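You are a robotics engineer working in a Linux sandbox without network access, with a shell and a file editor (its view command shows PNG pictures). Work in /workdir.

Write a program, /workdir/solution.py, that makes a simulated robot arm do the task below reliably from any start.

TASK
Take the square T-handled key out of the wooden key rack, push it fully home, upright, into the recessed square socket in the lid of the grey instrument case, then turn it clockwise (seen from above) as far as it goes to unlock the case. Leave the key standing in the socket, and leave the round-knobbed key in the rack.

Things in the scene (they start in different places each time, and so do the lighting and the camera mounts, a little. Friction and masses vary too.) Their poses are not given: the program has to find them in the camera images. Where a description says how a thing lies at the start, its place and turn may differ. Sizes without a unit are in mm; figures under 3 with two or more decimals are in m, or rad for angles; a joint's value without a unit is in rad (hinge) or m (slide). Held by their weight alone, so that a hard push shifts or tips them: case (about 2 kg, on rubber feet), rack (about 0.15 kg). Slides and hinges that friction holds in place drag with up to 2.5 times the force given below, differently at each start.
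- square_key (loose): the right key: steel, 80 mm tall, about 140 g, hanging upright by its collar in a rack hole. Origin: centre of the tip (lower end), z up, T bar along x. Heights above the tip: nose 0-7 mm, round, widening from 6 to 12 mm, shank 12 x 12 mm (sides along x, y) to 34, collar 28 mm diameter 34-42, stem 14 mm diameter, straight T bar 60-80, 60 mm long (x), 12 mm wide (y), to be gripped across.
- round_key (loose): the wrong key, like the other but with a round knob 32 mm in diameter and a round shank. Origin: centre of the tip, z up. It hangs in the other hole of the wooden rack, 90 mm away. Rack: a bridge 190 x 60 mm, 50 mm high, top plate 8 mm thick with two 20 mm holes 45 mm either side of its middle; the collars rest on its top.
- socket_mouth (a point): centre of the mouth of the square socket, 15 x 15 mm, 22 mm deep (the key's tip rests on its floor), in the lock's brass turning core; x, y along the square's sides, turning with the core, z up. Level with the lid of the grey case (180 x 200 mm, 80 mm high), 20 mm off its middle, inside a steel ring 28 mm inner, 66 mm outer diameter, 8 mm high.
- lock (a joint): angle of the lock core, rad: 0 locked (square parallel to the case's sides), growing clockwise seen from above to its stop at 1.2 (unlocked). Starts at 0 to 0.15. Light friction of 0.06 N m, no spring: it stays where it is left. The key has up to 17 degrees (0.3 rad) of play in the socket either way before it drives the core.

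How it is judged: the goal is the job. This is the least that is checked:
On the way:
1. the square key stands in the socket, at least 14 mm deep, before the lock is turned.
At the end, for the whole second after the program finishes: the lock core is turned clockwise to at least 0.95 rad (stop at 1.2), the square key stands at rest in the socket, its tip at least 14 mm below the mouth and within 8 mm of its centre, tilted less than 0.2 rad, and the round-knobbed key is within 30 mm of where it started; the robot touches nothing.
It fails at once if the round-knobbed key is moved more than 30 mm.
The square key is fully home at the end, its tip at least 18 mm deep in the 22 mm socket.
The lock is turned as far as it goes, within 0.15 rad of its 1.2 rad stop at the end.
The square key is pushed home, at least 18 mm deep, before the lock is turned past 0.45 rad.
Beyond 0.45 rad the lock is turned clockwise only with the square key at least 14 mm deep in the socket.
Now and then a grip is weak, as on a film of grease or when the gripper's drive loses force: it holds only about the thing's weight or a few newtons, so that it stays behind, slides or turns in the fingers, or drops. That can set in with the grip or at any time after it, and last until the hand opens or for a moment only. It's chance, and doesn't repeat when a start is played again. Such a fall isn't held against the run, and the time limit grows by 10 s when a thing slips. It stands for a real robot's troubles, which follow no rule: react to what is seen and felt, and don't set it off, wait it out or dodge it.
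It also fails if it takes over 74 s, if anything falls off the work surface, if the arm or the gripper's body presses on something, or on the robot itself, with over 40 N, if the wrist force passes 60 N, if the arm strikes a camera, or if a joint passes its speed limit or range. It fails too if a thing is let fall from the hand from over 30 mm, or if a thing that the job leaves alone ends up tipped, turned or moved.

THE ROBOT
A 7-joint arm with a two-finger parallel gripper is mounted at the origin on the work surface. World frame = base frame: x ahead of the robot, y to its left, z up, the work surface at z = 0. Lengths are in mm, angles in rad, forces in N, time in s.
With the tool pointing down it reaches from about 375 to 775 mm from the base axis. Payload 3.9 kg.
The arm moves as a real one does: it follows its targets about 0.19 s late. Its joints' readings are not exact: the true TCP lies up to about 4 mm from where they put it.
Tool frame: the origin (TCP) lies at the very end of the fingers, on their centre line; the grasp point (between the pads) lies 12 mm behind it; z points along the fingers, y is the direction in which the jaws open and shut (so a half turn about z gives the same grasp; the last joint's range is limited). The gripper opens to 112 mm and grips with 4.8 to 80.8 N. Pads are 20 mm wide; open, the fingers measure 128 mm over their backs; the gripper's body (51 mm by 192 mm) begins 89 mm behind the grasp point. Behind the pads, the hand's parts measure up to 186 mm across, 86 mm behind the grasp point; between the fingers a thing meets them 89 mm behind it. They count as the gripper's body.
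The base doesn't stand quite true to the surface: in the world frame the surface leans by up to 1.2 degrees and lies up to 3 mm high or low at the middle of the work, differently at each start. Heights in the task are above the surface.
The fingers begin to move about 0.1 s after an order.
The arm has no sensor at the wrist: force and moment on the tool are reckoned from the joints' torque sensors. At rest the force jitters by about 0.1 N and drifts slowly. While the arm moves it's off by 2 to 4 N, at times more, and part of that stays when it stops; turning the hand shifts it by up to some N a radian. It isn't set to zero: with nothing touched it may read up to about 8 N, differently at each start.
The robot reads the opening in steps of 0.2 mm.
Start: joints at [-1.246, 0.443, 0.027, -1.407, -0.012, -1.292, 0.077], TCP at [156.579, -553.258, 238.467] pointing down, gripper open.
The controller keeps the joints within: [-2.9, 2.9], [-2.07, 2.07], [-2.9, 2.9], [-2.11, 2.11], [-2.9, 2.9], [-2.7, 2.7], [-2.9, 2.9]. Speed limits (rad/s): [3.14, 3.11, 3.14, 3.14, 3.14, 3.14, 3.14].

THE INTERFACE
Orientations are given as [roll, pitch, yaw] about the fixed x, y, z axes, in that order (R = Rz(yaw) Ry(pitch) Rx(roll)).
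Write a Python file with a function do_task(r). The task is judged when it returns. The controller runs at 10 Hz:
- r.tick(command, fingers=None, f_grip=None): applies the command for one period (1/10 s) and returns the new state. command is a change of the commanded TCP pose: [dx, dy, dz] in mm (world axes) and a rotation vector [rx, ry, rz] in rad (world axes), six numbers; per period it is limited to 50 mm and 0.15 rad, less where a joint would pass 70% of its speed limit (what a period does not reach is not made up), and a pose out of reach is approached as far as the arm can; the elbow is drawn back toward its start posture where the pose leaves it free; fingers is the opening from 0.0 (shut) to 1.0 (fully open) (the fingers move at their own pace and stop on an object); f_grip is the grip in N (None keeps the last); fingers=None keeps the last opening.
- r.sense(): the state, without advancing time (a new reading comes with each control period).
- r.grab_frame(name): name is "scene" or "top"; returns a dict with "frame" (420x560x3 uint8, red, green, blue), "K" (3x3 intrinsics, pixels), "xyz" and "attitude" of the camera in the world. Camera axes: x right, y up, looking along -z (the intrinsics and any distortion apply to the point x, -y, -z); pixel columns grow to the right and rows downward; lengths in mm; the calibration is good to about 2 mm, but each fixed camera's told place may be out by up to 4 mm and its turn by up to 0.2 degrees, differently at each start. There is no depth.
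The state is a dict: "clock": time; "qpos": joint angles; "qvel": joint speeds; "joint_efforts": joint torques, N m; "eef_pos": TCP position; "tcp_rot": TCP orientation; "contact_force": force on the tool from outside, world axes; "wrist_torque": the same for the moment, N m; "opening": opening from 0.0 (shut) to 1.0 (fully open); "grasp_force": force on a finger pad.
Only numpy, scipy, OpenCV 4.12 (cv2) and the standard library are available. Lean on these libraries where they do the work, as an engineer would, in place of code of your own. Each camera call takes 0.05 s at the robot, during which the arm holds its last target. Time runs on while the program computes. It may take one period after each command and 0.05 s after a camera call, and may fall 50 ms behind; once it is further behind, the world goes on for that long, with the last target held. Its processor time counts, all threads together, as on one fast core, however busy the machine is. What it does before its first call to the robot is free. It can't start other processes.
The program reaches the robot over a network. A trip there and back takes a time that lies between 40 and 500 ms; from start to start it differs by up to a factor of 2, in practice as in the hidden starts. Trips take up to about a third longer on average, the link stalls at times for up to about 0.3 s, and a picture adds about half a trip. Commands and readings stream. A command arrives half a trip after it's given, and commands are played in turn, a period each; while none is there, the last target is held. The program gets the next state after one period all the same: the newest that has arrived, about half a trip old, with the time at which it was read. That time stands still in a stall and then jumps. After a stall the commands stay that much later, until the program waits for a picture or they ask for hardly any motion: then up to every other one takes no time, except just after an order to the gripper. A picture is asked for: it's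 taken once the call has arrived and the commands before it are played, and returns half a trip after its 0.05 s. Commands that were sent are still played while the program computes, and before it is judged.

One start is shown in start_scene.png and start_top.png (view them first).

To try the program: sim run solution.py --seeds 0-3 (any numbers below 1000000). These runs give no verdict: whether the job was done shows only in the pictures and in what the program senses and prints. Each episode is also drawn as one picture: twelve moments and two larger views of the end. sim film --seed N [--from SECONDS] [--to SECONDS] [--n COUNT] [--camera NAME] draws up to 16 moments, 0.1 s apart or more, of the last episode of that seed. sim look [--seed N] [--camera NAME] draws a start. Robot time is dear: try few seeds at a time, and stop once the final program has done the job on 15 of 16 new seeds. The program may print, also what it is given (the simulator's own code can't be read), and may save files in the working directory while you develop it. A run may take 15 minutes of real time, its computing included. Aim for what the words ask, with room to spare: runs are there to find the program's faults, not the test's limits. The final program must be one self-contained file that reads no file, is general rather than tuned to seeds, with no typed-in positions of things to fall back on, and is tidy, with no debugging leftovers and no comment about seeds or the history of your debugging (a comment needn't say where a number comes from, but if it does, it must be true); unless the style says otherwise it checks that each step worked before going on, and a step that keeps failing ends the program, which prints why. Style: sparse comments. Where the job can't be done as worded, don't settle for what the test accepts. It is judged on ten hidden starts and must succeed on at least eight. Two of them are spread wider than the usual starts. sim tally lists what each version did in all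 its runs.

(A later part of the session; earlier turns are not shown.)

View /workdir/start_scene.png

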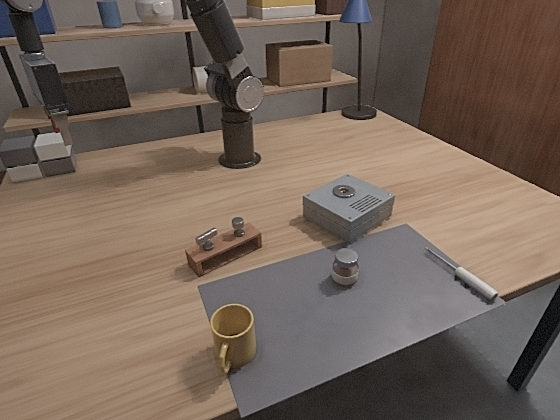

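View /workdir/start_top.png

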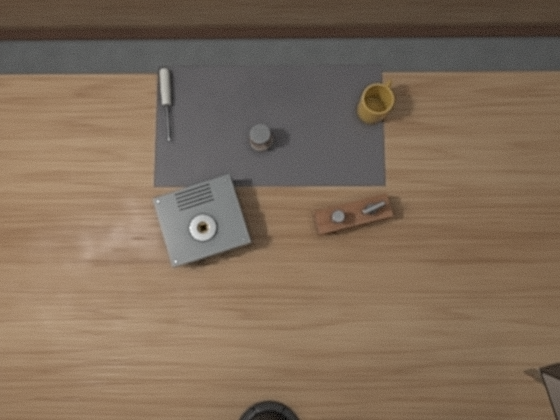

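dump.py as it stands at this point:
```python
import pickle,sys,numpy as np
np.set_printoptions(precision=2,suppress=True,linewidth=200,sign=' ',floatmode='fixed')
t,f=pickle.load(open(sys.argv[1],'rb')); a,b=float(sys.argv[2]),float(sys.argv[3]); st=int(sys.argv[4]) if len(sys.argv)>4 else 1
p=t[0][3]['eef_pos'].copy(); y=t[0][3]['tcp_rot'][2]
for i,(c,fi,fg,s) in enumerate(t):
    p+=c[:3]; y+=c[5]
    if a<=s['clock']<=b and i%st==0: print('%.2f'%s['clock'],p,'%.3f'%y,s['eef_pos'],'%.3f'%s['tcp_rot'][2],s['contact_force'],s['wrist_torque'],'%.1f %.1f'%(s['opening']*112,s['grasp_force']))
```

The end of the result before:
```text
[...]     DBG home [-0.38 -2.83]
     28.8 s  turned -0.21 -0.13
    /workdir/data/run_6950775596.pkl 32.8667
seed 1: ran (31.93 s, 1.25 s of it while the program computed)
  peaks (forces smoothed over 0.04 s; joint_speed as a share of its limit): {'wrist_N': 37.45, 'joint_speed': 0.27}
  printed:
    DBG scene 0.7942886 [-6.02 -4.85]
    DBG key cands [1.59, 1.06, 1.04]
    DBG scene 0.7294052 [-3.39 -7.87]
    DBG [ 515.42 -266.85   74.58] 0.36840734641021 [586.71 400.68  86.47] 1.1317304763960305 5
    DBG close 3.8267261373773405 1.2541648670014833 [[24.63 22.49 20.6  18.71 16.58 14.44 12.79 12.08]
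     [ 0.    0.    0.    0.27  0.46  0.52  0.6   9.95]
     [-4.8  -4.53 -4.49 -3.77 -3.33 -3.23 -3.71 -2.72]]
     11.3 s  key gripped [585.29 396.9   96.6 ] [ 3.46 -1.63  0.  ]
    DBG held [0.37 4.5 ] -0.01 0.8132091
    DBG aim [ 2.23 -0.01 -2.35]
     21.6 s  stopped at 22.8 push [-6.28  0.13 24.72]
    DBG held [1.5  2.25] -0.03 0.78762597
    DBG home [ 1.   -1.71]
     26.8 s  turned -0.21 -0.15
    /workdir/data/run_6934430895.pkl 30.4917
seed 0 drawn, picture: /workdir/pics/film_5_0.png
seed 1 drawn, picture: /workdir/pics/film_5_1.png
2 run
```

View /workdir/pics/film_5_1.png

```bash
cd /workdir; python3 dump.py data/run_6950775596.pkl 19.5 32 ; echo;  python3 dump.py data/run_6934430895.pkl 20.5 30; python3 -c "
import cv2,numpy as np
cv2.imwrite('o.png',np.hstack([cv2.imread('data/run_%s.png'%n) for n in ('6950775596','6934430895')]))"
```

View /workdir/o.png

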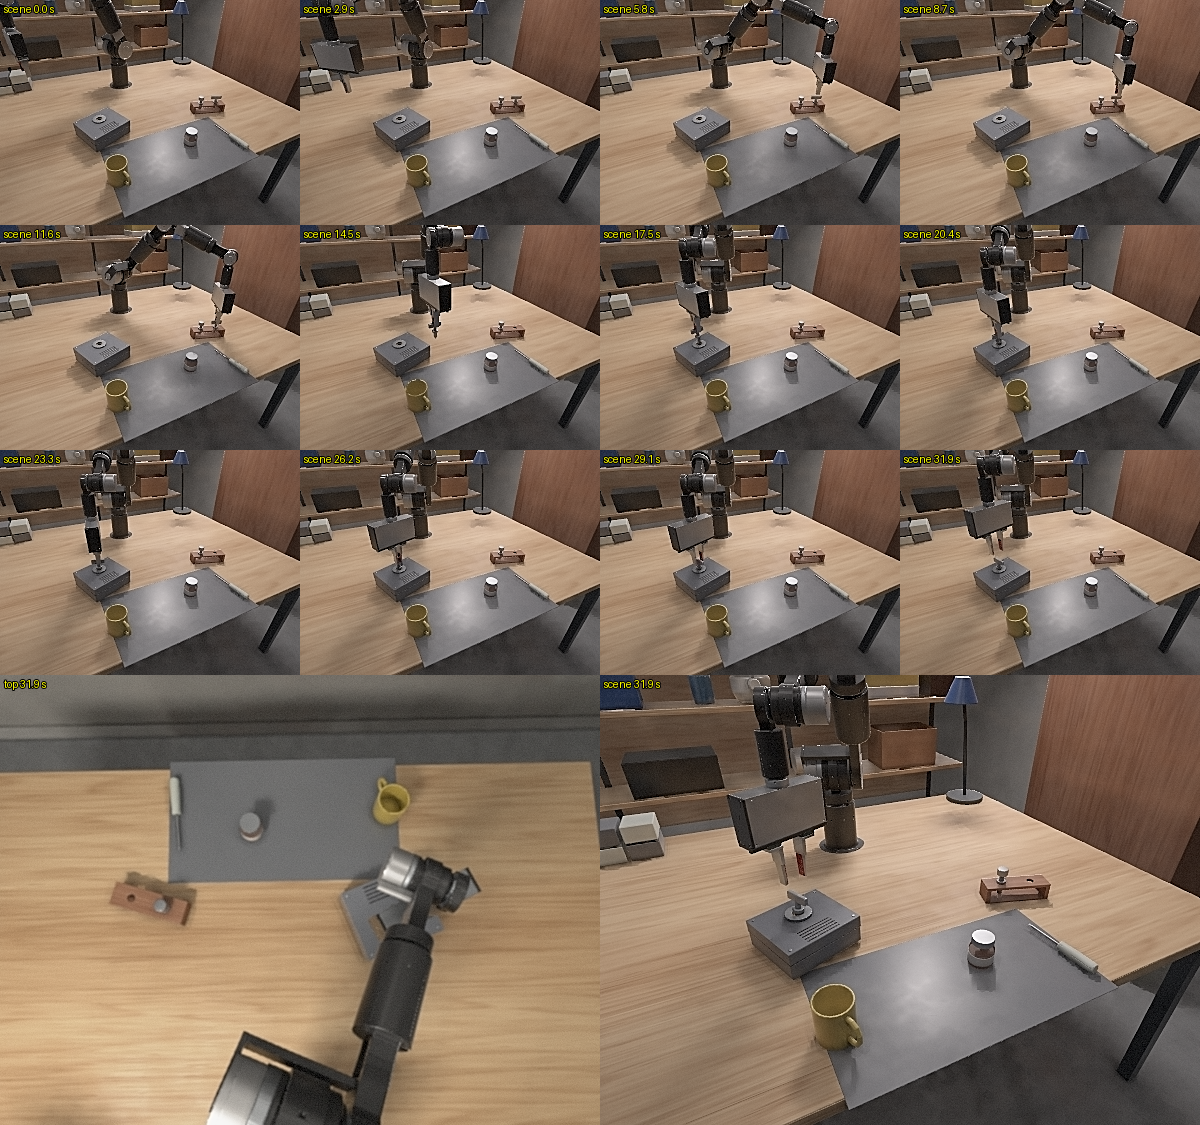

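```text
19.52 [ 556.58  143.50  145.85] 1.304 [ 556.45  143.36  149.46] 1.305 [-3.46 -9.67 -5.28] [-1.75  0.44  0.50] 11.8 39.8
19.62 [ 556.58  143.50  144.96] 1.304 [ 556.54  142.99  148.80] 1.304 [-2.82 -8.86 -4.86] [-1.59  0.36  0.43] 11.8 39.8
19.71 [ 556.58  143.50  144.29] 1.304 [ 556.65  142.76  148.20] 1.303 [-3.31 -8.85 -4.13] [-1.58  0.45  0.45] 11.8 39.8
19.82 [ 556.58  143.50  143.69] 1.304 [ 556.68  142.66  147.44] 1.303 [-3.52 -9.12 -4.14] [-1.61  0.49  0.46] 11.8 39.8
19.89 [ 556.58  143.50  142.94] 1.304 [ 556.67  142.66  146.83] 1.303 [-3.59 -8.68 -4.30] [-1.55  0.51  0.44] 11.8 39.8
20.00 [ 556.58  143.50  142.32] 1.304 [ 556.66  142.65  145.97] 1.303 [-3.62 -8.42 -3.87] [-1.49  0.53  0.45] 11.8 39.8
20.12 [ 556.58  143.50  141.46] 1.304 [ 556.66  142.65  145.13] 1.303 [-3.78 -7.78 -3.88] [-1.39  0.53  0.42] 11.8 39.8
20.21 [ 556.58  143.50  140.62] 1.304 [ 556.68  142.69  144.53] 1.303 [-3.69 -7.95 -4.03] [-1.43  0.53  0.43] 11.8 39.8
20.32 [ 556.58  143.50  140.02] 1.304 [ 556.65  142.68  143.75] 1.303 [-3.57 -8.52 -4.06] [-1.50  0.52  0.44] 11.8 39.8
20.39 [ 556.58  143.50  139.24] 1.304 [ 556.67  142.67  143.25] 1.303 [-3.63 -8.97 -3.84] [-1.58  0.53  0.46] 11.8 39.8
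20.48 [ 556.58  143.50  138.75] 1.304 [ 556.56  143.09  142.51] 1.304 [-2.65 -9.03 -4.53] [-1.63  0.35  0.44] 11.8 39.8
20.61 [ 556.58  143.50  138.00] 1.304 [ 556.46  143.16  141.53] 1.304 [-3.18 -8.58 -3.79] [-1.51  0.49  0.43] 11.8 39.8
20.71 [ 556.58  143.50  137.02] 1.304 [ 556.56  143.22  141.10] 1.304 [-3.61 -8.56 -0.23] [-1.56  0.60  0.42] 11.8 39.8
20.82 [ 556.58  143.50  136.59] 1.304 [ 556.67  143.26  140.64] 1.304 [-4.51 -8.42  1.61] [-1.46  0.84  0.44] 11.8 39.8
20.91 [ 556.58  143.50  136.13] 1.304 [ 556.63  143.26  139.92] 1.304 [-5.01 -8.48  0.80] [-1.49  0.88  0.45] 11.8 39.8
21.00 [ 556.58  143.50  135.41] 1.304 [ 556.61  143.25  139.09] 1.304 [-5.10 -8.22  1.41] [-1.41  0.89  0.43] 11.8 39.8
21.10 [ 556.58  143.50  134.58] 1.304 [ 556.65  143.27  138.29] 1.304 [-5.59 -8.35  4.27] [-1.44  0.99  0.45] 11.8 40.3
21.22 [ 556.58  143.50  133.79] 1.304 [ 556.09  143.13  136.70] 1.304 [-4.96 -7.88 -2.78] [-1.31  0.93  0.45] 11.8 39.7
21.28 [ 556.58  143.50  132.59] 1.304 [ 556.12  143.13  136.31] 1.304 [-5.55 -7.39 -2.58] [-1.25  1.05  0.44] 11.8 39.8
21.39 [ 556.58  143.50  131.80] 1.304 [ 556.16  143.16  135.83] 1.304 [-6.15 -7.72 -1.96] [-1.28  1.21  0.46] 11.8 39.8
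21.52 [ 556.58  143.50  131.32] 1.304 [ 556.18  143.17  135.05] 1.304 [-6.40 -6.93 -2.73] [-1.16  1.26  0.42] 11.8 39.8
21.60 [ 556.58  143.50  130.54] 1.304 [ 556.24  143.16  134.45] 1.304 [-6.29 -7.22 -3.03] [-1.20  1.26  0.42] 11.8 39.8
21.71 [ 556.58  143.50  129.94] 1.304 [ 556.25  143.20  133.43] 1.304 [-6.96 -6.87 -3.50] [-1.17  1.37  0.43] 11.8 39.8
21.82 [ 556.58  143.50  128.92] 1.304 [ 556.29  143.22  132.56] 1.304 [-6.46 -6.22 -2.86] [-1.04  1.35  0.39] 11.8 39.8
21.91 [ 556.58  143.50  128.05] 1.304 [ 556.31  143.23  131.97] 1.304 [-7.07 -6.83 -2.26] [-1.12  1.48  0.43] 11.8 39.8
22.02 [ 556.58  143.50  127.46] 1.304 [ 556.35  143.27  131.26] 1.304 [-7.62 -6.53 -2.36] [-1.07  1.60  0.43] 11.8 39.8
22.11 [ 556.58  143.50  126.75] 1.304 [ 556.37  143.28  130.59] 1.304 [-8.15 -6.62 -2.16] [-1.07  1.71  0.43] 11.8 39.8
22.15 [ 556.58  143.50  126.09] 1.304 [ 556.37  143.27  130.24] 1.304 [-8.12 -6.47 -2.16] [-1.07  1.69  0.44] 11.8 39.8
22.15 [ 556.58  143.50  125.73] 1.304 [ 556.37  143.27  130.24] 1.304 [-8.12 -6.47 -2.16] [-1.07  1.69  0.44] 11.8 39.8
22.41 [ 556.58  143.50  125.73] 1.304 [ 556.42  143.31  128.19] 1.304 [-8.29 -6.02 -1.96] [-0.96  1.79  0.42] 11.8 39.8
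22.52 [ 556.58  143.50  124.53] 1.304 [ 556.43  143.33  127.58] 1.304 [-8.58 -5.75 -1.77] [-0.93  1.84  0.41] 11.8 39.8
22.58 [ 556.58  143.50  123.33] 1.304 [ 556.42  143.35  127.30] 1.304 [-8.71 -6.35 -1.78] [-1.02  1.88  0.43] 11.8 39.8
22.72 [ 556.58  143.50  122.79] 1.304 [ 556.45  143.34  126.67] 1.304 [-8.55 -6.68 -2.36] [-1.08  1.82  0.45] 11.8 39.8
22.82 [ 556.58  143.50  122.16] 1.304 [ 556.42  143.35  125.97] 1.304 [-8.56 -5.72 -1.93] [-0.92  1.86  0.41] 11.8 39.8
22.90 [ 556.58  143.50  121.46] 1.304 [ 556.44  143.35  125.15] 1.304 [-8.61 -5.63 -1.58] [-0.87  1.86  0.40] 11.8 39.8
22.98 [ 556.58  143.50  120.64] 1.304 [ 556.42  143.37  124.44] 1.304 [-8.51 -6.62 -1.38] [-1.06  1.86  0.46] 11.8 39.8
23.11 [ 556.58  143.50  119.93] 1.304 [ 556.55  143.35  123.83] 1.304 [-9.86 -7.77  3.91] [-1.23  2.19  0.50] 11.8 39.9
23.19 [ 556.58  143.50  119.32] 1.304 [ 556.64  143.43  123.69] 1.304 [-10.85  -7.03   5.69] [-1.08  2.40  0.49] 11.8 40.2
23.31 [ 556.58  143.50  121.18] 1.304 [ 556.73  143.42  123.30] 1.304 [-11.45  -6.34  10.00] [-0.97  2.56  0.49] 11.8 40.2
23.42 [ 556.58  143.50  121.18] 1.304 [ 556.85  143.15  123.01] 1.304 [-12.45  -6.02  13.33] [-0.85  2.81  0.49] 11.8 40.2
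23.52 [ 556.58  143.50  121.18] 1.304 [ 556.96  143.09  122.75] 1.304 [-12.87  -5.91  15.14] [-0.83  2.91  0.50] 11.8 40.1
24.02 [ 556.58  143.50  121.83] 1.304 [ 556.94  143.08  122.72] 1.304 [-12.83  -6.00  14.32] [-0.84  2.87  0.50] 11.8 39.8
24.06 [ 556.25  143.69  121.83] 1.254 [ 556.96  143.07  122.72] 1.304 [-12.74  -6.12  14.34] [-0.85  2.88  0.51] 11.8 39.8
24.06 [ 555.93  143.88  121.83] 1.204 [ 556.96  143.07  122.72] 1.304 [-12.74  -6.12  14.34] [-0.85  2.88  0.51] 11.8 39.8
24.34 [ 555.61  144.07  121.83] 1.154 [ 556.96  143.11  122.73] 1.304 [-12.69  -6.26  14.37] [-0.86  2.86  0.50] 11.8 39.8
24.43 [ 555.29  144.25  121.83] 1.104 [ 556.96  143.10  122.71] 1.304 [-12.63  -6.14  14.44] [-0.86  2.87  0.50] 11.8 39.8
24.50 [ 554.97  144.44  121.83] 1.054 [ 556.90  142.89  122.71] 1.299 [-12.38  -4.74   7.72] [-0.55  2.76  0.52] 11.8 38.9
24.63 [ 554.66  144.69  121.83] 1.004 [ 556.18  142.89  122.73] 1.259 [-9.45 -3.41  8.53] [-0.35  2.01  0.53] 11.8 39.5
24.73 [ 554.47  144.98  121.83] 0.954 [ 555.33  142.25  122.00] 1.215 [-10.04  -5.52   1.22] [-0.77  1.96  0.56] 11.8 35.0
24.84 [ 554.29  145.17  121.83] 0.904 [ 554.59  142.02  121.22] 1.163 [-6.95 -5.85  0.67] [-0.93  1.31  0.53] 11.8 35.0
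24.93 [ 554.23  145.30  121.83] 0.854 [ 554.08  141.98  120.96] 1.118 [-7.35 -5.09 -0.84] [-0.80  1.33  0.49] 12.1 35.0
25.04 [ 554.15  145.48  121.83] 0.804 [ 553.69  142.29  120.88] 1.064 [-7.24 -6.61 -0.86] [-1.04  1.35  0.54] 12.1 35.0
25.12 [ 554.09  145.57  121.83] 0.754 [ 553.45  142.55  120.86] 1.022 [-7.23 -5.37 -0.93] [-0.84  1.36  0.48] 12.1 35.0
25.23 [ 554.02  145.74  121.83] 0.704 [ 553.21  142.85  120.85] 0.972 [-9.23 -4.97 -0.75] [-0.76  1.76  0.54] 12.1 35.0
25.32 [ 553.86  145.94  121.83] 0.654 [ 553.09  143.13  120.85] 0.923 [-9.48 -3.46  0.28] [-0.47  1.84  0.55] 12.1 35.0
25.43 [ 553.68  146.23  121.83] 0.604 [ 553.03  143.41  120.82] 0.869 [-8.17 -3.88  1.06] [-0.50  1.67  0.51] 12.1 35.0
25.54 [ 553.55  146.48  121.83] 0.554 [ 553.01  143.68  120.78] 0.814 [-10.08  -3.94   1.65] [-0.46  2.01  0.57] 12.1 35.0
25.60 [ 553.35  146.75  121.83] 0.504 [ 553.02  143.84  120.77] 0.785 [-8.96 -4.22  0.93] [-0.50  1.82  0.53] 12.1 35.0
25.75 [ 553.19  146.99  121.83] 0.454 [ 553.04  144.23  120.72] 0.710 [-10.06  -3.00   2.20] [-0.23  2.03  0.54] 12.1 35.0
25.78 [ 552.98  147.31  121.83] 0.404 [ 553.02  144.34  120.72] 0.694 [-9.93 -2.84  2.45] [-0.21  2.02  0.55] 12.1 35.0
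25.78 [ 552.76  147.64  121.83] 0.354 [ 553.02  144.34  120.72] 0.694 [-9.93 -2.84  2.45] [-0.21  2.02  0.55] 12.1 35.0
26.04 [ 552.55  147.96  121.83] 0.304 [ 552.95  144.94  120.69] 0.565 [-8.84 -1.60  2.16] [ 0.03  1.78  0.45] 12.1 35.0
26.14 [ 552.38  148.35  121.83] 0.254 [ 552.94  145.11  120.68] 0.514 [-8.40 -3.37 -0.97] [-0.41  1.67  0.47] 12.1 35.0
26.24 [ 552.25  148.63  121.83] 0.204 [ 552.90  145.36  120.68] 0.464 [-9.58 -2.71 -1.38] [-0.32  1.82  0.51] 12.1 35.0
26.32 [ 552.05  148.96  121.83] 0.154 [ 552.85  145.48  120.67] 0.427 [-9.60 -2.74 -1.98] [-0.35  1.82  0.52] 12.1 35.0
26.44 [ 551.85  149.29  121.83] 0.104 [ 552.77  145.81  120.68] 0.364 [-9.32 -3.03 -1.39] [-0.40  1.77  0.51] 12.1 35.0
26.52 [ 551.67  149.60  121.83] 0.054 [ 552.74  145.97  120.68] 0.327 [-8.89 -2.25 -1.35] [-0.29  1.67  0.48] 12.1 35.0
26.63 [ 551.50  149.95  121.83] 0.004 [ 552.71  146.23  120.67] 0.268 [-8.72 -2.76 -3.32] [-0.47  1.64  0.47] 12.1 35.0
26.73 [ 551.35  150.27  121.83] -0.011 [ 552.71  146.46  120.69] 0.218 [-7.77 -2.79 -3.26] [-0.48  1.47  0.42] 12.1 35.0
26.82 [ 551.23  150.58  121.83] -0.026 [ 552.68  146.64  120.71] 0.172 [-7.17 -3.36 -2.27] [-0.53  1.34  0.38] 12.1 35.0
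26.92 [ 551.14  150.86  121.83] -0.041 [ 552.63  146.81  120.70] 0.126 [-7.45 -2.63 -3.25] [-0.47  1.40  0.41] 12.1 35.0
26.92 [ 551.04  151.17  121.83] -0.056 [ 552.63  146.81  120.70] 0.126 [-7.45 -2.63 -3.25] [-0.47  1.40  0.41] 12.1 35.0
27.14 [ 550.93  151.49  121.83] -0.071 [ 552.50  147.23  120.67] 0.026 [-5.47 -1.45 -3.76] [-0.31  1.03  0.33] 12.1 35.0
27.23 [ 550.91  151.87  121.83] -0.086 [ 552.42  147.36  120.74] 0.003 [-5.08 -0.18 -5.11] [-0.09  0.89  0.34] 12.1 35.0
27.33 [ 550.89  152.33  121.83] -0.101 [ 552.14  147.35  121.07] -0.022 [-3.65  0.06 -8.28] [-0.04  0.67  0.30] 12.1 35.0
27.43 [ 550.94  152.80  121.83] -0.116 [ 551.89  147.56  121.27] -0.039 [-2.78 -1.60 -5.60] [-0.37  0.48  0.28] 12.1 35.0
27.52 [ 551.02  153.18  121.83] -0.131 [ 551.28  148.54  121.25] -0.054 [-3.39 -5.89 -0.68] [-1.59  0.55  0.30] 12.1 35.0
27.64 [ 551.06  153.30  121.83] -0.146 [ 550.84  149.37  121.00] -0.070 [-4.75 -8.13  0.22] [-2.21  0.84  0.33] 12.1 35.0
27.75 [ 551.06  153.30  121.83] -0.161 [ 550.67  149.99  120.86] -0.085 [ -5.16 -10.32   0.49] [-2.70  0.93  0.32] 12.3 35.0
27.82 [ 551.06  153.30  121.83] -0.176 [ 550.55  150.31  120.74] -0.096 [ -6.10 -10.96   0.31] [-2.88  1.11  0.33] 12.3 35.0
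27.92 [ 551.06  153.30  121.83] -0.191 [ 550.55  150.53  120.57] -0.110 [ -6.41 -10.39   0.88] [-2.76  1.19  0.35] 12.3 35.0
28.02 [ 551.06  153.30  121.83] -0.206 [ 550.48  150.80  120.33] -0.126 [ -6.89 -11.05   1.11] [-2.89  1.30  0.34] 12.5 35.0
28.14 [ 551.06  153.30  121.83] -0.221 [ 550.55  151.01  120.14] -0.143 [ -6.91 -10.35   1.15] [-2.78  1.33  0.32] 12.5 35.0
28.24 [ 551.06  153.30  121.83] -0.236 [ 550.56  151.13  119.93] -0.158 [ -7.38 -10.71   0.23] [-2.87  1.45  0.33] 12.5 35.0
28.30 [ 551.06  153.30  121.83] -0.251 [ 550.61  151.18  119.82] -0.167 [ -7.22 -10.35   1.05] [-2.79  1.42  0.31] 12.5 35.0
28.42 [ 551.06  153.30  121.83] -0.266 [ 550.70  151.34  119.63] -0.185 [ -6.79 -10.45   1.43] [-2.79  1.35  0.27] 12.5 35.0
28.42 [ 551.06  153.30  121.83] -0.281 [ 550.70  151.34  119.63] -0.185 [ -6.79 -10.45   1.43] [-2.79  1.35  0.27] 12.5 35.0
28.42 [ 551.06  153.30  121.83] -0.296 [ 550.70  151.34  119.63] -0.185 [ -6.79 -10.45   1.43] [-2.79  1.35  0.27] 12.5 35.0
28.73 [ 551.06  153.30  121.83] -0.311 [ 551.12  151.73  119.73] -0.232 [-6.07 -9.86 -4.95] [-2.74  1.35  0.23] 12.8 35.0
28.84 [ 551.06  153.30  121.83] -0.326 [ 551.04  151.79  119.72] -0.248 [-6.38 -8.36 -4.56] [-2.46  1.35  0.29] 12.8 35.0
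28.94 [ 551.06  153.30  121.83] -0.326 [ 551.01  151.87  119.75] -0.263 [-6.01 -9.57 -3.16] [-2.58  1.26  0.26] 12.5 35.0
29.03 [ 551.06  153.30  121.83] -0.326 [ 550.95  151.91  119.73] -0.277 [-6.63 -9.72 -3.47] [-2.60  1.38  0.30] 12.8 35.0
29.12 [ 551.06  153.30  121.83] -0.326 [ 550.92  151.94  119.75] -0.290 [ -6.56 -10.12  -3.02] [-2.67  1.39  0.32] 12.8 35.0
29.24 [ 551.06  153.30  121.83] -0.326 [ 550.86  152.00  119.74] -0.307 [ -6.45 -10.34  -3.83] [-2.72  1.37  0.33] 12.8 35.1
29.34 [ 551.06  153.30  121.83] -0.326 [ 550.79  152.03  119.74] -0.317 [-6.21 -9.73 -3.60] [-2.60  1.32  0.32] 12.8 35.0
29.44 [ 551.06  153.30  121.83] -0.267 [ 550.70  152.09  119.73] -0.322 [-6.07 -9.85 -4.27] [-2.62  1.30  0.33] 12.8 35.0
29.54 [ 551.06  153.30  121.83] -0.150 [ 550.62  152.17  119.77] -0.323 [-6.20 -9.51 -4.26] [-2.57  1.32  0.35] 12.8 35.0
29.63 [ 551.06  153.30  121.83] -0.091 [ 550.54  152.11  119.78] -0.324 [-6.03 -9.63 -4.61] [-2.56  1.29  0.35] 12.8 35.0
29.71 [ 551.06  153.30  121.83] -0.091 [ 550.48  152.17  119.78] -0.324 [-5.62 -9.49 -4.68] [-2.56  1.23  0.34] 12.8 35.0
29.84 [ 551.06  153.30  121.83] -0.091 [ 550.28  152.06  119.77] -0.306 [-5.50 -9.09 -3.49] [-2.42  1.19  0.25] 12.8 35.0
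29.92 [ 551.06  153.30  121.83] -0.091 [ 550.06  151.89  119.74] -0.265 [-6.32 -8.41 -3.14] [-2.36  1.31  0.20] 12.5 35.0
30.03 [ 551.06  153.30  121.83] -0.091 [ 549.67  151.72  119.82] -0.181 [ -4.50 -10.52  -3.13] [-2.80  0.89  0.10] 12.5 35.0
30.14 [ 551.06  153.30  121.83] -0.091 [ 549.41  151.65  119.88] -0.128 [-4.29 -9.91 -2.95] [-2.66  0.81  0.13] 12.5 35.0
30.15 [ 551.06  153.30  121.83] -0.091 [ 549.40  151.60  119.87] -0.126 [-4.56 -9.89 -3.39] [-2.65  0.84  0.14] 12.5 35.0
30.34 [ 551.06  153.30  121.83] -0.091 [ 549.46  151.49  119.87] -0.099 [-4.74 -9.79 -3.34] [-2.66  0.94  0.14] 12.5 35.0
30.43 [ 551.06  153.30  121.83] -0.091 [ 549.46  151.50  119.88] -0.096 [ -4.48 -10.02  -3.30] [-2.70  0.88  0.12] 12.5 35.0
30.54 [ 551.06  153.30  121.83] -0.091 [ 550.04  153.19  119.93] -0.093 [-4.74 -4.94 -2.34] [-1.40  0.87  0.20] 14.0 10.1
30.63 [ 551.06  153.30  121.83] -0.091 [ 550.11  154.13  120.09] -0.092 [-4.75 -6.02 -4.18] [-1.60  0.87  0.19] 14.2 10.3
30.74 [ 551.06  153.30  121.83] -0.091 [ 549.88  153.86  120.41] -0.091 [-5.35 -4.85 -7.27] [-1.34  0.97  0.22] 14.2 10.1
30.84 [ 551.06  153.30  121.83] -0.091 [ 550.10  153.68  121.05] -0.091 [-4.92 -4.43 -5.82] [-1.19  0.94  0.19] 14.2 9.5
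30.93 [ 551.06  153.30  121.83] -0.091 [ 551.01  154.31  121.90] -0.090 [-5.14 -1.68 -2.34] [-0.37  0.92  0.24] 15.4 0.7
31.04 [ 551.06  153.30  121.83] -0.091 [ 551.58  154.91  122.87] -0.089 [-5.09 -1.51 -2.48] [-0.36  0.91  0.20] 18.2 0.0
31.14 [ 551.06  153.30  121.83] -0.091 [ 551.73  154.26  123.08] -0.089 [-4.78 -1.09 -1.90] [-0.27  0.87  0.20] 22.5 0.1
31.24 [ 551.06  153.30  121.83] -0.091 [ 551.37  153.63  122.79] -0.089 [-4.60 -1.15 -3.00] [-0.33  0.84  0.19] 28.7 0.0
31.31 [ 551.06  153.30  127.83] -0.091 [ 551.33  153.39  122.68] -0.090 [-4.07 -1.19 -3.12] [-0.34  0.78  0.16] 33.2 0.0
31.42 [ 551.06  153.30  139.83] -0.091 [ 551.26  153.17  122.55] -0.090 [-4.25 -1.18 -3.03] [-0.34  0.80  0.18] 42.4 0.0
31.52 [ 551.06  153.30  151.83] -0.091 [ 551.22  153.05  122.52] -0.091 [-4.45 -1.19 -2.90] [-0.31  0.81  0.18] 43.8 0.0
31.60 [ 551.06  153.30  163.83] -0.091 [ 551.16  153.02  122.47] -0.091 [-4.54 -1.28 -2.96] [-0.33  0.83  0.19] 44.0 0.0
31.74 [ 551.06  153.30  175.83] -0.091 [ 551.47  153.11  123.56] -0.091 [-4.09 -1.06 -2.86] [-0.31  0.79  0.19] 44.0 0.0
31.82 [ 551.06  153.30  181.83] -0.091 [ 549.41  152.38  126.34] -0.091 [-5.37 -1.40 -3.22] [-0.34  0.94  0.20] 44.0 0.0
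31.82 [ 551.06  153.30  181.83] -0.091 [ 549.41  152.38  126.34] -0.091 [-5.37 -1.40 -3.22] [-0.34  0.94  0.20] 44.0 0.0

20.56 [ 520.33 -266.43  123.99] 1.864 [ 519.99 -266.98  127.53] 1.864 [-8.28  1.78 -0.82] [-0.35  1.17  0.36] 11.6 59.9
20.66 [ 520.33 -266.43  123.02] 1.864 [ 520.01 -266.94  126.49] 1.864 [-8.34  0.64 -0.05] [-0.35  1.24  0.37] 11.6 59.9
20.76 [ 520.33 -266.43  121.98] 1.864 [ 520.01 -266.95  125.54] 1.864 [-9.58  0.55  0.97] [-0.31  1.32  0.44] 11.6 59.9
20.86 [ 520.33 -266.43  121.03] 1.864 [ 520.03 -266.96  124.63] 1.864 [-9.67  0.68  0.23] [-0.38  1.40  0.44] 11.6 59.9
20.96 [ 520.33 -266.43  120.12] 1.864 [ 520.07 -266.93  123.69] 1.864 [-9.71  1.23  0.51] [-0.38  1.45  0.42] 11.6 59.9
21.05 [ 520.33 -266.43  119.18] 1.864 [ 520.06 -266.91  122.78] 1.864 [-9.71  0.85  0.73] [-0.39  1.49  0.40] 11.6 59.9
21.15 [ 520.33 -266.43  118.27] 1.864 [ 520.11 -266.97  122.13] 1.864 [-10.04   1.26   6.93] [-0.22  1.64  0.39] 11.6 60.0
21.26 [ 520.33 -266.43  117.62] 1.864 [ 520.21 -267.10  122.00] 1.864 [-11.00   2.57  10.87] [ 0.05  1.96  0.38] 11.6 60.0
21.35 [ 520.33 -266.43  117.49] 1.864 [ 520.25 -267.18  121.83] 1.864 [-11.78   3.47  17.18] [ 0.28  2.12  0.39] 11.6 60.0
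21.46 [ 520.33 -266.43  119.32] 1.864 [ 520.31 -267.24  121.70] 1.864 [-12.64   4.40  21.69] [ 0.51  2.32  0.40] 11.6 60.0
21.55 [ 520.33 -266.43  119.32] 1.864 [ 520.61 -267.21  121.56] 1.864 [-12.07   4.54  23.51] [ 0.49  2.35  0.36] 11.6 60.1
21.65 [ 520.33 -266.43  119.32] 1.864 [ 520.55 -267.24  121.58] 1.864 [-11.86   4.63  22.44] [ 0.57  2.24  0.35] 11.6 60.1
22.03 [ 520.33 -266.43  120.69] 1.864 [ 520.54 -267.18  121.59] 1.864 [-11.50   4.25  21.58] [ 0.41  2.20  0.35] 11.6 60.1
22.13 [ 520.16 -266.43  120.69] 1.814 [ 520.93 -267.06  121.55] 1.864 [-8.69  3.82 17.98] [ 0.24  1.43  0.34] 11.8 35.1
22.24 [ 520.16 -266.44  120.69] 1.764 [ 520.93 -267.07  121.57] 1.864 [-8.49  3.33 17.56] [ 0.19  1.40  0.35] 11.8 35.0
22.33 [ 520.16 -266.44  120.69] 1.714 [ 520.64 -266.81  121.65] 1.843 [-6.70  3.29 11.55] [-0.18  0.85  0.37] 11.8 35.0
22.44 [ 520.16 -266.44  120.69] 1.664 [ 520.38 -266.64  121.63] 1.802 [-5.88  2.89 13.16] [-0.32  0.36  0.49] 11.8 35.0
22.53 [ 520.16 -266.44  120.69] 1.614 [ 520.35 -266.54  121.64] 1.762 [-6.45  4.23 13.69] [-0.18  0.51  0.49] 11.8 35.0
22.64 [ 520.16 -266.44  120.69] 1.564 [ 520.39 -266.50  121.63] 1.711 [-7.66  5.64 14.82] [ 0.04  0.77  0.56] 11.8 35.0
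22.73 [ 520.16 -266.44  120.69] 1.514 [ 520.39 -266.59  121.60] 1.666 [-6.32  5.03 13.91] [-0.05  0.84  0.44] 11.8 35.0
22.84 [ 520.16 -266.44  120.69] 1.464 [ 520.40 -266.79  121.61] 1.612 [-5.66  4.81 14.57] [-0.06  0.83  0.40] 11.8 35.0
22.93 [ 520.16 -266.44  120.69] 1.414 [ 520.49 -266.98  121.63] 1.566 [-5.38  5.89 14.88] [-0.06  0.84  0.44] 11.8 35.0
23.03 [ 520.16 -266.44  120.69] 1.364 [ 520.59 -267.12  121.62] 1.517 [-7.42  6.25 14.93] [-0.05  0.85  0.68] 11.8 35.0
23.14 [ 520.16 -266.44  120.69] 1.314 [ 520.71 -267.17  121.62] 1.463 [-5.99  5.25 14.49] [-0.13  0.80  0.60] 11.8 35.0
23.23 [ 520.16 -266.44  120.69] 1.264 [ 520.89 -267.16  121.60] 1.417 [-4.58  5.09 13.34] [-0.20  0.77  0.52] 11.8 35.0
23.32 [ 520.16 -266.44  120.69] 1.214 [ 521.01 -267.22  121.62] 1.375 [-5.07  4.27 13.91] [-0.16  0.74  0.54] 11.8 35.0
23.43 [ 520.16 -266.44  120.69] 1.164 [ 521.19 -267.29  121.60] 1.317 [-3.61  5.15 13.02] [-0.22  0.70  0.49] 11.8 35.0
23.53 [ 520.16 -266.44  120.69] 1.114 [ 521.32 -267.37  121.63] 1.267 [-3.96  5.86 12.88] [-0.19  0.70  0.59] 11.8 35.0
23.64 [ 520.16 -266.44  120.69] 1.064 [ 521.47 -267.41  121.61] 1.213 [-3.90  5.13 13.02] [-0.21  0.64  0.58] 11.8 35.0
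23.74 [ 520.16 -266.44  120.69] 1.014 [ 521.61 -267.47  121.60] 1.163 [-3.90  4.63 12.52] [-0.25  0.64  0.57] 11.8 35.0
23.84 [ 520.16 -266.44  120.69] 0.964 [ 521.74 -267.54  121.60] 1.113 [-1.96  3.22 13.16] [-0.26  0.54  0.40] 11.8 35.0
23.94 [ 520.21 -266.45  120.69] 0.914 [ 521.87 -267.64  121.59] 1.063 [-2.28  4.85 11.38] [-0.34  0.62  0.55] 11.8 35.0
24.04 [ 520.23 -266.45  120.69] 0.864 [ 521.99 -267.71  121.60] 1.013 [-2.82  4.30 11.38] [-0.36  0.60  0.55] 11.8 35.0
24.14 [ 520.23 -266.45  120.69] 0.814 [ 522.12 -267.83  121.61] 0.963 [-3.96  4.22 12.15] [-0.33  0.59  0.62] 11.8 35.0
24.24 [ 520.23 -266.45  120.69] 0.764 [ 522.19 -267.92  121.62] 0.913 [-2.38  4.06 12.81] [-0.36  0.33  0.60] 11.8 35.0
24.33 [ 520.25 -266.45  120.69] 0.714 [ 522.28 -268.01  121.62] 0.867 [-2.37  3.83 12.13] [-0.45  0.32  0.62] 11.8 35.0
24.43 [ 520.28 -266.46  120.69] 0.664 [ 522.37 -268.12  121.63] 0.817 [-3.03  3.99 11.02] [-0.53  0.36  0.67] 11.8 35.0
24.53 [ 520.28 -266.46  120.69] 0.614 [ 522.49 -268.23  121.66] 0.767 [-0.91  3.69 11.01] [-0.58  0.26  0.60] 11.8 35.0
24.63 [ 520.38 -266.47  120.69] 0.564 [ 522.55 -268.34  121.64] 0.717 [  0.62   2.81  10.60] [-0.67  0.20  0.52] 11.8 35.0
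24.73 [ 520.59 -266.53  120.69] 0.549 [ 522.63 -268.48  121.64] 0.667 [-0.68  2.63 11.06] [-0.70  0.14  0.56] 11.8 35.0
24.83 [ 520.72 -266.58  120.69] 0.534 [ 522.71 -268.58  121.64] 0.618 [-0.33  1.89 10.60] [-0.74  0.14  0.52] 11.8 35.0
24.94 [ 520.88 -266.65  120.69] 0.519 [ 522.78 -268.69  121.62] 0.580 [  0.84   2.20  10.61] [-0.77  0.17  0.52] 11.8 35.0
25.03 [ 521.10 -266.73  120.69] 0.504 [ 522.81 -268.74  121.66] 0.557 [  1.23   1.07  10.03] [-0.92  0.13  0.48] 11.8 35.0
25.13 [ 521.35 -266.85  120.69] 0.489 [ 522.83 -268.73  121.64] 0.538 [  1.55   1.40  10.21] [-1.02  0.03  0.53] 11.8 35.0
25.23 [ 521.62 -266.97  120.69] 0.474 [ 522.87 -268.67  121.64] 0.520 [  0.44   0.82  11.79] [-1.23  0.07  0.59] 11.8 35.0
25.32 [ 521.83 -267.09  120.69] 0.459 [ 523.21 -268.29  121.55] 0.507 [-0.49 -0.07 14.80] [-1.50  0.53  0.59] 11.8 35.0
25.43 [ 522.01 -267.24  120.69] 0.444 [ 523.40 -268.27  121.51] 0.491 [-1.54 -0.21 16.50] [-1.44  0.72  0.55] 11.8 35.0
25.54 [ 522.14 -267.39  120.69] 0.429 [ 523.57 -268.27  121.42] 0.475 [-1.91  0.25 18.39] [-1.30  0.91  0.55] 11.8 35.0
25.63 [ 522.24 -267.51  120.69] 0.414 [ 523.77 -268.28  121.37] 0.461 [-2.12  0.21 20.89] [-1.17  1.00  0.50] 11.8 35.0
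25.74 [ 522.34 -267.62  120.69] 0.399 [ 523.98 -268.36  121.28] 0.445 [-1.25  1.41 23.98] [-0.94  0.94  0.52] 11.8 35.0
25.82 [ 522.46 -267.71  120.69] 0.384 [ 524.19 -268.38  121.25] 0.432 [-2.17  2.56 26.05] [-0.82  1.03  0.60] 11.8 35.0
25.93 [ 522.51 -267.73  120.69] 0.369 [ 524.40 -268.44  121.14] 0.416 [-2.19  3.11 28.19] [-0.68  1.07  0.59] 11.8 35.0
26.04 [ 522.55 -267.75  120.69] 0.354 [ 524.72 -268.49  121.02] 0.400 [-1.45  1.82 30.30] [-0.57  1.03  0.44] 11.8 35.0
26.14 [ 522.65 -267.81  120.69] 0.339 [ 524.94 -268.52  120.93] 0.385 [-3.09  1.99 31.47] [-0.50  1.13  0.45] 11.8 35.0
26.24 [ 522.68 -267.84  120.69] 0.324 [ 525.18 -268.56  120.82] 0.370 [-2.49  3.38 33.53] [-0.36  1.14  0.53] 11.8 35.0
26.34 [ 522.70 -267.84  120.69] 0.309 [ 525.37 -268.62  120.71] 0.355 [-1.59  3.32 35.25] [-0.32  1.09  0.49] 11.8 35.0
26.43 [ 522.77 -267.86  120.69] 0.294 [ 525.55 -268.62  120.68] 0.341 [-2.26  1.91 33.59] [-0.37  1.06  0.40] 11.8 35.0
26.54 [ 522.83 -267.91  120.69] 0.279 [ 525.67 -268.69  120.68] 0.325 [-2.55  1.64 31.43] [-0.39  1.24  0.37] 11.8 35.0
26.62 [ 522.89 -267.96  120.69] 0.264 [ 525.68 -268.76  120.70] 0.314 [-2.55  2.04 31.55] [-0.40  1.17  0.47] 11.8 35.0
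26.74 [ 522.93 -267.99  120.69] 0.249 [ 525.77 -268.84  120.69] 0.296 [-3.10  1.33 31.28] [-0.44  1.25  0.47] 11.8 35.0
26.80 [ 522.97 -268.04  120.69] 0.234 [ 525.83 -268.88  120.71] 0.287 [-3.30  1.11 31.43] [-0.45  1.23  0.48] 11.8 35.0
26.80 [ 522.97 -268.04  120.69] 0.234 [ 525.83 -268.88  120.71] 0.287 [-3.30  1.11 31.43] [-0.45  1.23  0.48] 11.8 35.0
27.04 [ 522.97 -268.04  120.69] 0.234 [ 526.14 -268.97  120.60] 0.253 [-2.66  1.57 28.62] [-0.54  1.17  0.57] 11.8 35.0
27.14 [ 522.97 -268.04  120.69] 0.234 [ 526.25 -269.03  120.61] 0.244 [-3.30  0.78 26.72] [-0.46  1.31  0.51] 11.8 35.0
27.23 [ 522.97 -268.04  120.69] 0.234 [ 526.53 -269.00  120.57] 0.240 [-2.69  0.64 23.45] [-0.47  1.29  0.47] 11.8 35.0
27.33 [ 522.97 -268.04  120.69] 0.234 [ 526.80 -268.98  120.51] 0.239 [-3.70  1.03 23.36] [-0.43  1.49  0.48] 11.8 35.0
27.44 [ 522.97 -268.04  120.69] 0.293 [ 526.76 -268.98  120.53] 0.238 [-3.27  1.06 22.78] [-0.49  1.33  0.50] 11.8 35.0
27.52 [ 522.97 -268.04  120.69] 0.410 [ 526.73 -268.95  120.51] 0.238 [-3.06  0.55 22.28] [-0.57  1.25  0.49] 11.8 35.0
27.62 [ 522.97 -268.04  120.69] 0.469 [ 526.65 -268.94  120.53] 0.243 [-2.33  0.74 22.85] [-0.54  1.13  0.43] 11.8 35.0
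27.73 [ 522.97 -268.04  120.69] 0.469 [ 526.59 -268.72  120.56] 0.291 [-1.56  1.95 24.87] [-0.47  0.73  0.32] 11.8 35.0
27.82 [ 522.97 -268.04  120.69] 0.469 [ 526.51 -268.30  120.56] 0.352 [-1.24  2.31 23.89] [-0.55  0.77  0.38] 11.8 35.0
27.94 [ 522.97 -268.04  120.69] 0.469 [ 526.38 -267.84  120.56] 0.426 [-1.31  3.60 21.93] [-0.53  0.75  0.46] 11.8 35.0
28.04 [ 522.97 -268.04  120.69] 0.469 [ 526.29 -267.69  120.57] 0.451 [-0.11  3.11 22.79] [-0.45  0.59  0.38] 11.8 35.0
28.13 [ 522.97 -268.04  120.69] 0.469 [ 526.29 -267.61  120.54] 0.462 [  0.30   3.03  22.87] [-0.43  0.56  0.38] 11.8 35.0
28.24 [ 522.97 -268.04  120.69] 0.469 [ 526.32 -267.61  120.54] 0.466 [  0.25   3.22  22.88] [-0.38  0.70  0.35] 11.8 35.0
28.33 [ 522.97 -268.04  120.69] 0.469 [ 526.76 -267.24  120.13] 0.468 [  2.79   2.91  11.61] [-0.28 -0.12  0.35] 11.8 10.0
28.43 [ 522.97 -268.04  120.69] 0.469 [ 527.26 -266.72  119.69] 0.469 [  2.73   1.38  13.39] [-0.53 -0.21  0.28] 12.1 10.6
28.54 [ 522.97 -268.04  120.69] 0.469 [ 526.82 -266.32  119.13] 0.470 [ 1.53  2.49  7.60] [-0.26 -0.02  0.30] 12.5 5.1
28.63 [ 522.97 -268.04  120.69] 0.469 [ 525.89 -265.28  118.07] 0.471 [ 2.00  3.73 -1.02] [-0.03 -0.04  0.31] 13.5 1.6
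28.73 [ 522.97 -268.04  120.69] 0.469 [ 525.20 -265.76  117.52] 0.473 [ 1.65  4.49 -2.46] [ 0.08  0.12  0.36] 15.2 0.0
28.83 [ 522.97 -268.04  120.69] 0.469 [ 524.77 -266.87  118.27] 0.471 [ 1.29  4.52 -2.39] [ 0.09  0.15  0.34] 17.3 0.0
28.94 [ 522.97 -268.04  120.69] 0.469 [ 524.06 -267.79  119.77] 0.470 [ 1.62  5.40 -2.85] [ 0.10  0.21  0.43] 21.3 0.0
29.02 [ 522.97 -268.04  120.69] 0.469 [ 523.73 -268.19  120.54] 0.469 [ 1.91  5.82 -1.99] [ 0.12  0.12  0.44] 24.9 0.0
29.12 [ 522.97 -268.04  120.69] 0.469 [ 523.44 -268.44  121.00] 0.469 [ 2.40  6.40 -2.49] [ 0.13  0.14  0.49] 32.4 0.0
29.24 [ 522.97 -268.04  120.69] 0.469 [ 523.28 -268.46  121.23] 0.469 [ 2.33  6.34 -2.49] [ 0.12  0.15  0.48] 42.4 0.0
29.33 [ 522.97 -268.04  126.69] 0.469 [ 523.15 -268.49  121.26] 0.469 [ 2.00  6.00 -2.38] [ 0.13  0.15  0.48] 43.8 0.0
29.43 [ 522.97 -268.04  138.69] 0.469 [ 523.11 -268.46  121.31] 0.469 [ 2.06  6.12 -2.36] [ 0.12  0.14  0.47] 44.0 0.0
29.54 [ 522.97 -268.04  150.69] 0.469 [ 522.46 -268.14  121.95] 0.469 [ 2.75  5.90 -1.78] [ 0.13  0.05  0.47] 44.0 0.0
29.64 [ 522.97 -268.04  162.69] 0.469 [ 520.01 -267.08  125.17] 0.469 [ 1.17  4.54 -1.76] [ 0.12  0.05  0.33] 44.0 0.0
29.73 [ 522.97 -268.04  174.69] 0.469 [ 520.39 -267.24  133.57] 0.469 [-0.18  3.24 -2.30] [ 0.06  0.16  0.26] 44.0 0.0
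29.84 [ 522.97 -268.04  180.69] 0.469 [ 521.93 -267.94  146.72] 0.469 [ 0.81  4.86 -1.65] [ 0.11  0.11  0.40] 44.0 0.0
29.94 [ 522.97 -268.04  180.69] 0.469 [ 522.61 -268.22  159.01] 0.469 [-0.33  5.07 -0.66] [ 0.12  0.07  0.42] 44.0 0.0
```

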